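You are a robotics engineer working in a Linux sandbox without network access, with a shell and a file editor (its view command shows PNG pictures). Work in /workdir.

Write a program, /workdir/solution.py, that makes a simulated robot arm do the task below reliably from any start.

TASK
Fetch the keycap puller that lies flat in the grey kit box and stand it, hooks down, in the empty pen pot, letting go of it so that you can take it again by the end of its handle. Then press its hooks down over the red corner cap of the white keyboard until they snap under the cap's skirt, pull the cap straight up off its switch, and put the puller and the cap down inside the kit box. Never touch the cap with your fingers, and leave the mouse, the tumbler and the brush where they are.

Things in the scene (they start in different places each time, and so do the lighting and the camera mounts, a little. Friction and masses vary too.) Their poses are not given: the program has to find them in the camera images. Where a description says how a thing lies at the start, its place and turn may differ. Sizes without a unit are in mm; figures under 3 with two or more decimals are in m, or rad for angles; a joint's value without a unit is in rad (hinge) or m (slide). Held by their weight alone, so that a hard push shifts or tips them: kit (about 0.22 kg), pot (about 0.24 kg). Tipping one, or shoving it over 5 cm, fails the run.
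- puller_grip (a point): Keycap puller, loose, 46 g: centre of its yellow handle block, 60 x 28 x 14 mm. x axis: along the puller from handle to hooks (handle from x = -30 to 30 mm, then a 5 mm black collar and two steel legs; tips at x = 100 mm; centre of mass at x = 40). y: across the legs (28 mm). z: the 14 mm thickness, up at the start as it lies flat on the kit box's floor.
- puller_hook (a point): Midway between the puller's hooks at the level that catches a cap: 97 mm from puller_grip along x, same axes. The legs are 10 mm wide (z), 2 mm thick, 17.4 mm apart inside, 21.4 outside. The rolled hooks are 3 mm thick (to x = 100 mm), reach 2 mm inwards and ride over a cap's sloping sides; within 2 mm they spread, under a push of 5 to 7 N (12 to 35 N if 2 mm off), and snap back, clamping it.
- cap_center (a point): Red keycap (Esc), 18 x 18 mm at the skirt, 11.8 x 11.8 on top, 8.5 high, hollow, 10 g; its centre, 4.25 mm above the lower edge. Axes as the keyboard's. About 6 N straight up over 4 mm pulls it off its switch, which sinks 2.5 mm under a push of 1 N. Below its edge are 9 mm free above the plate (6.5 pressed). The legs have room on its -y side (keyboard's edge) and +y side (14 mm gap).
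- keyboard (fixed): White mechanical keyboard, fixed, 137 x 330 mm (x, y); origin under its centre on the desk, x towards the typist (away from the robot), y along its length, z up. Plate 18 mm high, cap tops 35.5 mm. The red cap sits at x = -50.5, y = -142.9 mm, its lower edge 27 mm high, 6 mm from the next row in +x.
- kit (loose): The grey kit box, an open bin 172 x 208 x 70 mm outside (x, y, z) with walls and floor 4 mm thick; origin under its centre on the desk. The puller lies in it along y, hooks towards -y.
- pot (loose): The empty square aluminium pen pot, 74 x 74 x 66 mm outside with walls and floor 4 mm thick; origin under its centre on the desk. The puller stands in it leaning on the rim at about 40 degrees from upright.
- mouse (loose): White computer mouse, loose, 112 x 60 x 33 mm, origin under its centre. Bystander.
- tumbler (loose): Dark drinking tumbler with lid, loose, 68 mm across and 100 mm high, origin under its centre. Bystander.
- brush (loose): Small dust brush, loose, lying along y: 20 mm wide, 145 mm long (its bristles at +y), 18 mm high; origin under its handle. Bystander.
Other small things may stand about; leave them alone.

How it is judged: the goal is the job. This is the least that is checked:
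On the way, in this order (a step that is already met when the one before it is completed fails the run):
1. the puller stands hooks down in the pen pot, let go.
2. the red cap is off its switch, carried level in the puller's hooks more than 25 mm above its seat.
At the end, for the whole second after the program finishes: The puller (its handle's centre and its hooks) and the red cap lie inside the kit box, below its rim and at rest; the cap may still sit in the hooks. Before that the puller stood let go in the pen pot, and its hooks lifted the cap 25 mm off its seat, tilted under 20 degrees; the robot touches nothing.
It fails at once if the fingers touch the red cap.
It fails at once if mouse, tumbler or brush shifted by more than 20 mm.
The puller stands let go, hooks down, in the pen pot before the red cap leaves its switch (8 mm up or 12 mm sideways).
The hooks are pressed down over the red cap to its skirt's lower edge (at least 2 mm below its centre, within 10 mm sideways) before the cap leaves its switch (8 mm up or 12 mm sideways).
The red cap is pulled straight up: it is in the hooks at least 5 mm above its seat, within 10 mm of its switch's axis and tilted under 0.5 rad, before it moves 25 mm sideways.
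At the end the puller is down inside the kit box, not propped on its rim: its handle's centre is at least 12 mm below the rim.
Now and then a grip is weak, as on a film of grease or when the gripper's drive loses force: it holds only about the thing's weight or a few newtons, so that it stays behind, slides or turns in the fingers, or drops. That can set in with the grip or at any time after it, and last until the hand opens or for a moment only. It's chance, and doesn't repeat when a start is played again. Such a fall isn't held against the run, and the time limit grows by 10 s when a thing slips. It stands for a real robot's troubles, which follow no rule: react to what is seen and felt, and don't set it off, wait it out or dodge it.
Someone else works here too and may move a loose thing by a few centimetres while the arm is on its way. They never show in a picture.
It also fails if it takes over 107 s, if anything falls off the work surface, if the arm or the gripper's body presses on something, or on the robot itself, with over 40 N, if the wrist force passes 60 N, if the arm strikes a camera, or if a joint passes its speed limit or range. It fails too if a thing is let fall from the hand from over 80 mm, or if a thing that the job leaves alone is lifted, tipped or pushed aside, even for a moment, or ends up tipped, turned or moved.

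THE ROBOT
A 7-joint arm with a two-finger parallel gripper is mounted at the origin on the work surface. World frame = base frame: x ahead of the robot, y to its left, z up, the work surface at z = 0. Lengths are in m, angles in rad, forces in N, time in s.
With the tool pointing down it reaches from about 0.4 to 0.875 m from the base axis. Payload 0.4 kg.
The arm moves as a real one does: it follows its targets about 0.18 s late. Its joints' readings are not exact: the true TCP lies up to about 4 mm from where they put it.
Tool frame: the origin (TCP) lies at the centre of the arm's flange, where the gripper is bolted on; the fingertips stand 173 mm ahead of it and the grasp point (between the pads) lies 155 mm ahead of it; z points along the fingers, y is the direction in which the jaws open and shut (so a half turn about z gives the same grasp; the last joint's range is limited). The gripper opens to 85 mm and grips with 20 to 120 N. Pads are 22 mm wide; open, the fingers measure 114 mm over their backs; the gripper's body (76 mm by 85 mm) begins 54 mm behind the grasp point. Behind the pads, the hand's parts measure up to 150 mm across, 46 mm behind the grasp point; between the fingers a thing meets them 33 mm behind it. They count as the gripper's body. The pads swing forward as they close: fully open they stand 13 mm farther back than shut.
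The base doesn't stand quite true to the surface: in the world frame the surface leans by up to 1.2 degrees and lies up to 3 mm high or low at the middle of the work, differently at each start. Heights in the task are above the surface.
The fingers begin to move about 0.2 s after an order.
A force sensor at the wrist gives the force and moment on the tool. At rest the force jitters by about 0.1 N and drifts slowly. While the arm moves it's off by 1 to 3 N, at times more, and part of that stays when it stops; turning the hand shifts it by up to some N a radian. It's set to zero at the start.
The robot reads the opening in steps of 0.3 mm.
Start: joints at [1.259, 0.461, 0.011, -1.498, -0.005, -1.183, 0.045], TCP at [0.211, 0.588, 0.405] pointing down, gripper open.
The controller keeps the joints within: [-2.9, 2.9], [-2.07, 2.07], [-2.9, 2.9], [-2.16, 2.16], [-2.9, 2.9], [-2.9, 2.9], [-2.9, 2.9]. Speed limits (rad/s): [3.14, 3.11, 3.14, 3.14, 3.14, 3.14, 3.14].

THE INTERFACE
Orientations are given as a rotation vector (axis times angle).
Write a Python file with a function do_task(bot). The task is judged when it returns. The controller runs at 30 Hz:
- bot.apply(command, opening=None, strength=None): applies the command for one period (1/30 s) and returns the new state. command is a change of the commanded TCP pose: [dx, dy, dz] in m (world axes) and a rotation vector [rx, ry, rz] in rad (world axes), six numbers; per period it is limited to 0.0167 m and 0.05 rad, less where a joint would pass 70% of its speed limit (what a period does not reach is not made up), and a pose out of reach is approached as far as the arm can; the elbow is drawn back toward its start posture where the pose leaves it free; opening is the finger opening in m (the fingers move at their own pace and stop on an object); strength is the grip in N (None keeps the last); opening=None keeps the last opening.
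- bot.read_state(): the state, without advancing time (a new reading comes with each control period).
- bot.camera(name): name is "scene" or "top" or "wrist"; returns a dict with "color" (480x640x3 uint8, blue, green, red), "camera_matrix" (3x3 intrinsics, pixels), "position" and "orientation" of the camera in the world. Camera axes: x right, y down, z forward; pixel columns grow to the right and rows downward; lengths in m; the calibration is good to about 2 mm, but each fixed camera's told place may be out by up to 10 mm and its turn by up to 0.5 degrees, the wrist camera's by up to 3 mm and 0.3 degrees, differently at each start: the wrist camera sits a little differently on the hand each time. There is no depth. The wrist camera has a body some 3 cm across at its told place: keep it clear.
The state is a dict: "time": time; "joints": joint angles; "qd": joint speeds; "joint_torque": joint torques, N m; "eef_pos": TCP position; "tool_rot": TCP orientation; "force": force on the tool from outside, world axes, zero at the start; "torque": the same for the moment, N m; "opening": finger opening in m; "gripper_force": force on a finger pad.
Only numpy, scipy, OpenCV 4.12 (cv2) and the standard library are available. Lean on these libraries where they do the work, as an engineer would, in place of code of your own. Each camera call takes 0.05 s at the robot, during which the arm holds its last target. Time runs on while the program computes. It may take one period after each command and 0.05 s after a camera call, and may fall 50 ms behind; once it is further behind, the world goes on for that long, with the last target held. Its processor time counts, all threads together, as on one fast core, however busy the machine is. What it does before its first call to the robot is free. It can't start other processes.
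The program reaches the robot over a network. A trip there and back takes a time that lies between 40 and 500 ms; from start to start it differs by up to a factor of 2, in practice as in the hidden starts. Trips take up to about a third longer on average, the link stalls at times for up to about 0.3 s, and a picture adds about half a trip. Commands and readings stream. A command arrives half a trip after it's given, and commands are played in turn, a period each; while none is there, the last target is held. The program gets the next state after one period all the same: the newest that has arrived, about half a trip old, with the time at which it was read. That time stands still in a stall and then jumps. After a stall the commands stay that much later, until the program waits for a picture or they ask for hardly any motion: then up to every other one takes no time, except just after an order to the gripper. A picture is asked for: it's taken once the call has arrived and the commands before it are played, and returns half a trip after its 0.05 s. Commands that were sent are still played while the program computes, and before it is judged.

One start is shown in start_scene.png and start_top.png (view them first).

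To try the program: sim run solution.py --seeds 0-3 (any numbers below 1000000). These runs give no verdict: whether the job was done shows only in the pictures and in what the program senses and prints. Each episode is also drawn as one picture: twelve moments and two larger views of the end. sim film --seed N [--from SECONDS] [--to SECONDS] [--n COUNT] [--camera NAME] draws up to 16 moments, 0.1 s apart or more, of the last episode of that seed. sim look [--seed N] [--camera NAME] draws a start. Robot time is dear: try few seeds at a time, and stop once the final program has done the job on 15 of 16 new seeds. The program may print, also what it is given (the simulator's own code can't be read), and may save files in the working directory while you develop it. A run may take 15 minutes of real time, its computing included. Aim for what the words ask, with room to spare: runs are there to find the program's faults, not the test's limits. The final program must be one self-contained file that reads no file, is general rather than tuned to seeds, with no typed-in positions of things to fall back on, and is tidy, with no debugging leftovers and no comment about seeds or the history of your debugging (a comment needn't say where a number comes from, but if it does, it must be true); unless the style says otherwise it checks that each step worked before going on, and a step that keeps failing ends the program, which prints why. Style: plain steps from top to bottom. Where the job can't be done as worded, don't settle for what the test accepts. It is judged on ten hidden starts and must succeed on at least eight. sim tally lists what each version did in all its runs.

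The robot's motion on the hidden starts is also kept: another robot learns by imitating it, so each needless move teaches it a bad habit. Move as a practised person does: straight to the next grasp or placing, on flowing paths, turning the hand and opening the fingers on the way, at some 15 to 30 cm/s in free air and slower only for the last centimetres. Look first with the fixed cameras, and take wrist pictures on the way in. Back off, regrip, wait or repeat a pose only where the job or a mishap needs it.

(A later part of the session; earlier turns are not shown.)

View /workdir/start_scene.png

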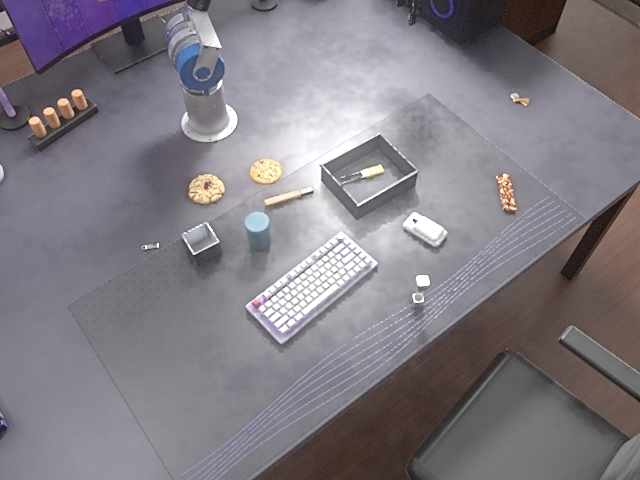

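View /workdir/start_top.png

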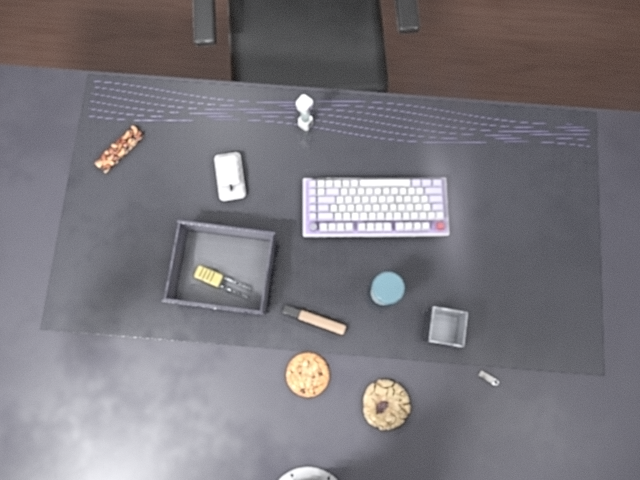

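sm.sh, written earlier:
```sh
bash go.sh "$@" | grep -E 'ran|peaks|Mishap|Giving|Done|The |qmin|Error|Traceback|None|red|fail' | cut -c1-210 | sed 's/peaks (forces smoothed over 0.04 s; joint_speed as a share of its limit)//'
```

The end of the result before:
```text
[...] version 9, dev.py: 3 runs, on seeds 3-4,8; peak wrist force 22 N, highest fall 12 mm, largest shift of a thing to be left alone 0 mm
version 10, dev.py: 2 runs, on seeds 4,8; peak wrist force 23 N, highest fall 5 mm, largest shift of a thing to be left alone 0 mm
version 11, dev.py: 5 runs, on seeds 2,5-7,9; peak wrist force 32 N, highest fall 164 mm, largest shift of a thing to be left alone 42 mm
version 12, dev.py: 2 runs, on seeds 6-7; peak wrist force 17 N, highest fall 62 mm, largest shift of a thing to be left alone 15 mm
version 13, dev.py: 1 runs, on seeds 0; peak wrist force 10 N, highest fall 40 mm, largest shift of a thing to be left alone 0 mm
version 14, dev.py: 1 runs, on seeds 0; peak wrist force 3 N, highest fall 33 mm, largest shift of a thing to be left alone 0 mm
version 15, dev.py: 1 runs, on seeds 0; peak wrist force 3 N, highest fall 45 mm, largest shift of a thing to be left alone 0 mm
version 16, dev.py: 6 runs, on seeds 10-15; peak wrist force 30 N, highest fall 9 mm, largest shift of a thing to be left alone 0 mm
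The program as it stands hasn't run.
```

```bash
cd /workdir && sed -n 758,790p solution.py; grep -H peaks d/out_*.txt | cut -c1-400; awk 'length>110' solution.py | wc -l; python3 -m pyflakes solution.py 2>&1 | head
```

```bash
cd /workdir && bash sm.sh 14 16 17
```

```text
    arm.go((place @ shift(z=-0.12), NEAR))
    scene.puller = at_height(frame(place[:3, 3], heading(place)), scene.kit[2, 3] + 11 * MM)


def plan_grasp(scene, now):
    """The plainest grasp across the handle that has room: (hand, opening, the puller once gripped).

    Next to a wall the hand moves along the handle, tilts away or turns its jaws, which
    then swing the puller into line as they close.
    """
    def awkwardness(way):
        return np.abs(way) @ (0.15, 0.08, 0.4, 0.45)

    points, options = obstacles(scene), []
    ways = product((0, 9, -16), (0, -12, 12, -24, 24), (0, -20, 15), (0, -4, 4, -8, 8))
    for way in sorted(ways, key=awkwardness):
        along, yaw, pitch, roll = way
        spot = shift((along - 4) * MM)
        pivot = scene.puller @ spot @ frame(yaw=yaw * DEG)
        height = (-4.5 + 0.25 * abs(roll) + 0.15 * abs(pitch)) * MM
        fingertips = pivot @ frame((0, 0, height), 0, pitch * DEG, PI + roll * DEG)
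        hand = same_way_round(fingertips @ shift(z=-17 * MM), now)
        opening, gripped = AJAR + abs(yaw) / 2 * MM, pivot @ inv(spot)
        room = clearance(hand, opening, points)
        if yaw:
            room = min(room, norm((points - at(gripped, TIP))[:, :2], axis=1).min() - 8 * MM)
        options.append((min(room / MM, 4) - awkwardness(way), hand, opening, gripped))
        if room > 4 * MM:
            break
    return max(options, key=lambda option: option[0])[1:]


def pick_up(arm, scene):
d/out_0.txt:  peaks (forces smoothed over 0.04 s; joint_speed as a share of its limit): {'wrist_N': 2.86, 'joint_speed': 0.48}
d/out_1.txt:  peaks (forces smoothed over 0.04 s; joint_speed as a share of its limit): {'wrist_N': 8.33, 'joint_speed': 0.48}
d/out_10.txt:  peaks (forces smoothed over 0.04 s; joint_speed as a share of its limit): {'wrist_N': 5.26, 'joint_speed': 0.53}
d/out_11.txt:  peaks (forces smoothed over 0.04 s; joint_speed as a share of its limit): {'wrist_N': 19.43, 'joint_speed': 0.41}
d/out_12.txt:  peaks (forces smoothed over 0.04 s; joint_speed as a share of its limit): {'wrist_N': 11.75, 'joint_speed': 0.43}
d/out_13.txt:  peaks (forces smoothed over 0.04 s; joint_speed as a share of its limit): {'wrist_N': 23.24, 'joint_speed': 0.47}; upsets: ['pot was moved 32 mm at 7.9 s']
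d/out_14.txt:  peaks (forces smoothed over 0.04 s; joint_speed as a share of its limit): {'wrist_N': 30.12, 'joint_speed': 0.42}
d/out_15.txt:  peaks (forces smoothed over 0.04 s; joint_speed as a share of its limit): {'wrist_N': 18.99, 'joint_speed': 0.49}
d/out_2.txt:  peaks (forces smoothed over 0.04 s; joint_speed as a share of its limit): {'wrist_N': 9.03, 'joint_speed': 0.39}; upsets: ['pot was moved 19 mm at 19.1 s']
d/out_3.txt:  peaks (forces smoothed over 0.04 s; joint_speed as a share of its limit): {'wrist_N': 14.73, 'joint_speed': 0.44}; upsets: ['pot was moved 25 mm at 7.8 s']
d/out_4.txt:  peaks (forces smoothed over 0.04 s; joint_speed as a share of its limit): {'wrist_N': 23.18, 'joint_speed': 0.46}
d/out_5.txt:  peaks (forces smoothed over 0.04 s; joint_speed as a share of its limit): {'wrist_N': 4.86, 'joint_speed': 0.56}
d/out_6.txt:  peaks (forces smoothed over 0.04 s; joint_speed as a share of its limit): {'wrist_N': 16.35, 'joint_speed': 0.44}
d/out_7.txt:  peaks (forces smoothed over 0.04 s; joint_speed as a share of its limit): {'wrist_N': 16.89, 'joint_speed': 0.45}
d/out_8.txt:  peaks (forces smoothed over 0.04 s; joint_speed as a share of its limit): {'wrist_N': 18.08, 'joint_speed': 0.37}; upsets: ['pot was moved 16 mm at 10.7 s']
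d/out_9.txt:  peaks (forces smoothed over 0.04 s; joint_speed as a share of its limit): {'wrist_N': 1.77, 'joint_speed': 0.4}
2
```

```text
seed 14: ran (33.84 s, 0.82 s of it while the program computed)
  : {'wrist_N': 8.0, 'joint_speed': 0.41}
    The grip is weak: gripping again.
     18.6 #5 red 17.1
     18.6 #5 red 0.5
     19.8 #6 red 0.7
     19.9 #6 red 0.6
     24.4 #7 red 9.1
     24.4 #7 red 1.5
     28.0 #8 red 2.3
    Done: the puller and the red cap lie in the kit box.
    qmin [-1.41  0.14 -0.6  -2.02 -0.53 -1.6  -2.24] qmax [ 1.26  0.88  0.33 -1.39  0.64 -0.61  0.05]
seed 16: ran (34.22 s, 0.69 s of it while the program computed)
  : {'wrist_N': 13.02, 'joint_speed': 0.38}; upsets: ['pot was moved 20 mm at 8.8 s']
     19.1 #5 red 9.8
     19.2 #5 red 0.1
     20.4 #6 red 0.4
     20.5 #6 red 0.4
     25.1 #7 red 7.0
     25.1 #7 red 1.9
     28.6 #8 red 1.9
    Done: the puller and the red cap lie in the kit box.
    qmin [-1.22  0.27 -0.3  -1.82 -0.53 -1.63 -1.99] qmax [ 1.26  1.11  0.35 -0.92  0.68 -1.01  2.44]
seed 17: ran (31.82 s, 0.68 s of it while the program computed)
  : {'wrist_N': 6.55, 'joint_speed': 0.44}
     17.0 #5 red 25.6
     17.0 #5 red 0.2
     18.3 #6 red 0.3
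     18.3 #6 red 0.2
     23.0 #7 red 9.6
     23.0 #7 red 0.8
     26.2 #8 red 2.8
    Done: the puller and the red cap lie in the kit box.
    qmin [-1.29  0.19 -0.51 -1.95 -0.46 -1.38 -2.09] qmax [ 1.26  0.94  0.24 -1.27  0.69 -0.66  2.57]
```

```bash
cd /workdir && cat d/out_14.txt | cut -c1-200; echo; cat d/out_6.txt | cut -c1-160; echo; cat d/out_7.txt | cut -c1-160; ls -t pics | head; sim tally | tail -4
```

```text
seed 14: ran (33.84 s, 0.82 s of it while the program computed)
  peaks (forces smoothed over 0.04 s; joint_speed as a share of its limit): {'wrist_N': 8.0, 'joint_speed': 0.41}
  printed:
      0.2 #0 kbd [ 593. -126.    0.] [ 6.6 -0.  -0. ] m 0.53
      0.2 #0 box 0.79 [397.  404.3   0. ] [-9.  0.  0.] moved [-11.  34.]
      0.4 #0 box 0.89 [ 376.9 -403.6    0. ] [-9.  0.  0.] moved [-216. -278.]
      2.7 #2 puller [415.3 364.    8.2] [90.3  2.3  0.1] ['1.00'] of 4
      2.7 #2 box 0.34 [400.  397.7  -2.8] [-9.  0.  0.] moved [ 3. -7.]
      2.8 #2 box 0.36 [400.  397.7  -2.8] [-10.   0.   0.] moved [0. 0.]
      4.0 #2 grip [414.1 360.5  21.8] [ 90.3   2.3 176.1]
      4.6 #2 opening 27.0
      8.6 #3 box 0.83 [ 373.6 -415.4    0. ] [-6.  0.  0.] moved [ -3. -12.]
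      8.6 #3 pot [ 373.1 -415.6    1.2] [-7.  -0.  -0.1] m 0.94
      8.7 #3 puller [ 349.8 -418.5  214.7] [35.8 22.3  3.1] ['1.00'] of 2
      8.7 #3 held tip [104.2  -0.6  15.7] centre [ 4.2 -0.5 14.9]
     12.4 #4 puller [ 344.7 -437.5   80.7] [39.3 43.2  1.7] ['0.98'] of 2
     13.8 #4 grip [ 335.2 -445.3   92.3] [  37.   -42.8 -178.3]
     14.4 #4 opening 27.6
    The grip is weak: gripping again.
     15.5 #4 grip [ 335.2 -445.3   92.3] [  37.   -42.8 -178.3]
     15.9 #4 opening 27.6
     18.6 #5 puller [ 555.5 -274.2  167.6] [170.3  88.3 160.5] ['0.91'] of 2
     18.6 #5 held tip [  2.4  -1.5 118.1] centre [-1.5 -0.5 18.2]
     18.6 #5 red 17.1
     18.6 #5 kbd [ 592.5 -139.9    2. ] [ 6.1 -0.2 -0.1] m 0.80
     18.6 #5 red 0.5
     19.8 #6 puller [ 557.8 -286.7  142.7] [-166.2   89.8 -172.6] ['0.98'] of 2
     19.8 #6 held tip [  1.4  -1.4 118.1] centre [-1.5 -0.4 18.2]
     19.8 #6 red 0.7
     19.9 #6 kbd [ 592.6 -139.8    1.8] [ 6.  -0.1 -0.2] m 0.73
     19.9 #6 red 0.6
     24.3 #7 puller [ 557.3 -287.3  148.3] [-174.4   89.3  179.6] ['0.96'] of 2
     24.3 #7 held tip [  1.   -1.3 117.2] centre [-1.2 -0.5 17.3]
     24.4 #7 kbd [ 592.6 -139.8    1.9] [ 6.  -0.1 -0.2] m 0.72
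     24.4 #7 red 9.1
     24.4 #7 red 1.5
     27.9 #8 puller [397.6 396.4 210.7] [-102.8   80.6  174. ] ['0.98'] of 2
     27.9 #8 held tip [  2.7  -1.6 118.1] centre [-1.3 -0.5 18.2]
     28.0 #8 box 0.53 [400.  397.7  -2.8] [-10.   0.   0.] moved [0. 0.]
     28.0 #8 box 0.55 [399.9 396.8  -2.8] [-10.   0.   0.] moved [-0. -1.]
     28.0 #8 red 2.3
     32.3 #9 puller [405.7 424.9   9. ] [-100.9   -2.7    0.1] ['1.00'] of 4
    Done: the puller and the red cap lie in the kit box.
    qmin [-1.41  0.14 -0.6  -2.02 -0.53 -1.6  -2.24] qmax [ 1.26  0.88  0.33 -1.39  0.64 -0.61  0.05]
seed 14 drawn, picture: /workdir/pics/film_49_14.png
1 run

seed 6: ran (40.35 s, 0.88 s of it while the program computed)
  peaks (forces smoothed over 0.04 s; joint_speed as a share of its limit): {'wrist_N': 16.35, 'joint_speed': 0.44}
  printed:
      0.1 #0 kbd [629.1 -82.1   0. ] [-1.6 -0.  -0. ] m 0.59
      0.2 #0 box 0.47 [582.6 263.6   0. ] [9. 0. 0.] moved [ 25. -28.]
      0.4 #0 box 0.81 [ 563.5 -341.     0. ] [-3.  0.  0.] moved [ -66. -259.]
      3.2 #2 puller [564.6 293.   18.4] [-72.    2.7  -0.5] ['1.00'] of 2
      3.3 #2 box 0.34 [586.8 262.1   7.4] [7. 0. 0.] moved [ 4. -1.]
      3.3 #2 box 0.34 [588.8 262.3   7.4] [8. 0. 0.] moved [2. 0.]
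      4.6 #2 grip [563.6 296.2  31.1] [ 108.    -2.7 -179.5]
      5.1 #2 opening 27.0
      8.8 #3 box 0.98 [ 561.4 -342.9    0. ] [-3.  0.  0.] moved [-2. -2.]
      8.8 #3 pot [ 561.9 -342.3    1.8] [-2.2  0.  -0. ] m 1.00
      8.8 #3 puller [ 558.7 -383.1  220.2] [-93.7  -1.5  -1.3] ['1.00'] of 2
      8.8 #3 held tip [-103.7   -1.4   10.5] centre [-3.7 -0.5 13.2]
     12.6 #4 puller [ 566.1 -305.4   87. ] [-93.   47.7  -1.4] ['1.00'] of 2
     14.4 #4 grip [ 566.7 -293.9   99.6] [  89.    46.3 -178.6]
     15.0 #4 opening 27.3
     18.1 #5 puller [ 580.7 -223.7  169.7] [-47.4  89.2 -46.5] ['0.98'] of 2
     18.1 #5 held tip [ 13.6   0.8 116.4] centre [ 6.2  0.2 16.6]
     18.1 #5 kbd [632.4 -84.9   4.4] [-2.  -0.2 -0. ] m 0.79
     19.2 #6 puller [ 576.4 -225.6  142.7] [84.2 89.  87.3] ['0.96'] of 2
     19.2 #6 held tip [ 13.6   0.8 116.2] centre [ 6.3 -0.1 16.5]
     19.3 #6 kbd [632.7 -84.9   4.6] [-2.1  0.1  0.3] m 0.79
     23.9 #7 puller [ 578.  -226.2  147.3] [ 2.4 89.2  4.7] ['0.98'] of 2
     23.9 #7 held tip [ 14.5   0.8 116.7] centre [ 6.2  0.1 17.1]
     23.9 #7 kbd [632.7 -85.    4.5] [-2.1  0.1  0.2] m 0.78
     23.9 #7 red 3.8
     23.9 #7 red 0.9
     25.1 #7 INJECT
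    Mishap: the puller slipped out of the fingers.
     27.1 #8 puller None [] of 4
     27.2 #8 puller [506.5  86.   17.5] [-65.3   0.9   1.5] ['1.00'] of 4
     27.4 #9 box 0.99 [ 564.  -340.3    1.8] [-2.2  0.   0. ] moved [2. 2.]
     28.8 #10 puller [504.4  85.4  14. ] [-64.7   3.    0. ] ['1.00'] of 2
     31.9 #10 grip [502.9  88.4  26.7] [ -64.7    3.  -180. ]
     32.4 #10 opening 27.0
     34.8 #11 puller [584.3 284.8 214.1] [-82.5   0.6   0.1] ['0.98'] of 2
     34.8 #11 held tip [103.9   0.6  13.6] centre [ 3.9 -0.1 13.9]
     34.8 #11 box 0.49 [591.1 260.6   7.4] [8. 0. 0.] moved [ 2. -2.]
     34.8 #11 box 0.47 [590.9 261.6   7.4] [7.5 0.  0. ] moved [-0.  1.]
     38.4 #12 puller [586.6 289.1  16.9] [-82.3   2.9  -0. ] ['1.00'] of 2
    Giving up: the puller lies in the kit box, but the cap is not seen there.
    qmin [-0.92  0.29 -0.54 -1.94 -0.69 -1.62 -2.34] qmax [ 1.26  0.96  0.32 -1.2   0.52 -0.64  1.93]
seed 6 drawn, picture: /workdir/pics/film_38_6.png
1 run

seed 7: ran (41.1 s, 0.82 s of it while the program computed)
  peaks (forces smoothed over 0.04 s; joint_speed as a share of its limit): {'wrist_N': 16.89, 'joint_speed': 0.45}
  printed:
      0.2 #0 kbd [652.8  62.4   0. ] [-4.9 -0.   0. ] m 0.50
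      0.2 #0 box 0.65 [411.8 255.6   0. ] [-6.  0.  0.] moved [25. 48.]
      0.4 #0 box 0.97 [ 530.  -252.1    0. ] [15.  0.  0.] moved [-123. -314.]
      3.1 #2 puller [390.1 215.3  16.5] [42.2  1.5 -0. ] ['1.00'] of 2
      3.1 #2 box 0.36 [415.9 257.3   5.5] [-4.  0.  0.] moved [4. 2.]
      3.1 #2 box 0.36 [416.1 259.3   5.5] [-4.5  0.   0. ] moved [0. 2.]
      4.4 #2 grip [387.4 212.8  29.1] [ 42.2   1.5 180. ]
      5.0 #2 opening 27.0
      8.0 #3 box 0.90 [ 530.7 -254.     0. ] [18.  0.  0.] moved [ 1. -2.]
      8.0 #3 pot [ 530.  -254.9   -3.9] [17.  -0.1 -0. ] m 0.88
      8.1 #3 puller [ 512.7 -272.6  214.8] [58.9 22.1 -0.1] ['1.00'] of 2
      8.1 #3 held tip [103.9  -0.5  15.2] centre [ 4.  -1.9 14.6]
     11.9 #4 puller [ 512.6 -285.7   78.2] [63.1 44.4  4. ] ['0.98'] of 2
     13.3 #4 grip [ 507.1 -296.6   90.1] [  57.7  -41.5 -176.1]
     13.9 #4 opening 27.6
     16.8 #5 puller [585.9 -74.5 167.5] [-88.2  88.6 -85.5] ['0.91'] of 2
     16.8 #5 held tip [  4.2   0.9 118.4] centre [-2.6 -1.3 18.7]
     16.8 #5 kbd [653.8  64.1   4.5] [-4.6 -0.3  0.7] m 0.76
     18.0 #6 puller [594.  -75.6 146.9] [-165.8   88.7 -161.5] ['0.91'] of 2
     18.0 #6 held tip [  3.4   1.1 114.2] centre [-0.8 -2.  14.3]
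     18.0 #6 kbd [654.1  64.    3.6] [-4.7 -0.   0.3] m 0.73
     20.2 #6 INJECT
     22.7 #7 puller [594.7 -75.3 125.3] [168.7  87.4 174. ] ['0.95'] of 2
     22.7 #7 held tip [  2.3   1.5 135.8] centre [ 0.6 -1.6 35.9]
     22.7 #7 kbd [654.1  63.9   3.6] [-4.7 -0.   0.3] m 0.73
     22.7 #7 red 1.2
     22.7 #7 red 2.7
    The fingers slid along the handle: gripping again.
     23.9 #7 grip [595.5 -75.5 142.3] [  -5.3    6.6 -179.7]
     24.4 #7 opening 27.3
     24.8 #8 puller [590.5 -73.2 121.1] [57.5 89.2 62.3] ['0.93'] of 2
     24.8 #8 held tip [  9.9  -0.6 122.6] centre [-2.4 -1.8 23.4]
     27.3 #9 puller [592.7 -74.2 149.7] [-93.7  89.1 -90.2] ['0.89'] of 2
     27.3 #9 held tip [ 10.2  -0.7 119.9] centre [-1.1 -2.  20.5]
     27.3 #9 kbd [654.   64.1   5. ] [-4.7 -0.5  1.1] m 0.76
     27.3 #9 red 0.4
     27.3 #9 red 10.2
    The hooks came up without the cap: pressing again.
     32.7 #10 puller [592.3 -74.6 146.5] [-58.7  89.4 -55.1] ['0.89'] of 2
     32.8 #10 held tip [ 10.6  -0.5 120.4] centre [-1.3 -2.  21.1]
     32.8 #10 kbd [654.  64.   4.] [-4.7  0.2  0.6] m 0.74
     32.8 #10 red 8.9
     32.8 #10 red 1.2
     35.3 #11 puller [415.8 259.3 207.4] [ -87.7   84.5 -173.5] ['1.00'] of 2
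     35.3 #11 held tip [ 11.3  -0.8 122.3] centre [-1.9 -1.8 23.1]
     35.3 #11 box 0.56 [415.9 257.3   5.5] [-4.5  0.   0. ] moved [-0. -2.]
     35.3 #11 box 0.55 [415.9 257.3   5.5] [-5.  0.  0.] moved [0. 0.]
     39.5 #12 puller [417.9 283.   18.4] [-95.4   1.1   0.3] ['1.00'] of 4
    Done: the puller and the red cap lie in the kit box.
    qmin [-1.    0.24 -0.44 -2.08 -0.58 -1.46 -2.13] qmax [ 1.26  0.89  0.28 -1.5   0.58 -0.58  0.05]
seed 7 drawn, picture: /workdir/pics/film_39_7.png
1 run
film_51_17.png
film_50_16.png
film_49_14.png
film_48_15.png
film_47_14.png
film_46_13.png
film_45_12.png
film_44_11.png
film_43_10.png
film_42_0.png
version 15, dev.py: 1 runs, on seeds 0; peak wrist force 3 N, highest fall 45 mm, largest shift of a thing to be left alone 0 mm
version 16, dev.py: 6 runs, on seeds 10-15; peak wrist force 30 N, highest fall 9 mm, largest shift of a thing to be left alone 0 mm
version 17, dev.py: 3 runs, on seeds 14,16-17; peak wrist force 13 N, highest fall 12 mm, largest shift of a thing to be left alone 0 mm
The program as it stands hasn't run.
```

View /workdir/pics/film_38_6.png

View /workdir/pics/film_50_16.png

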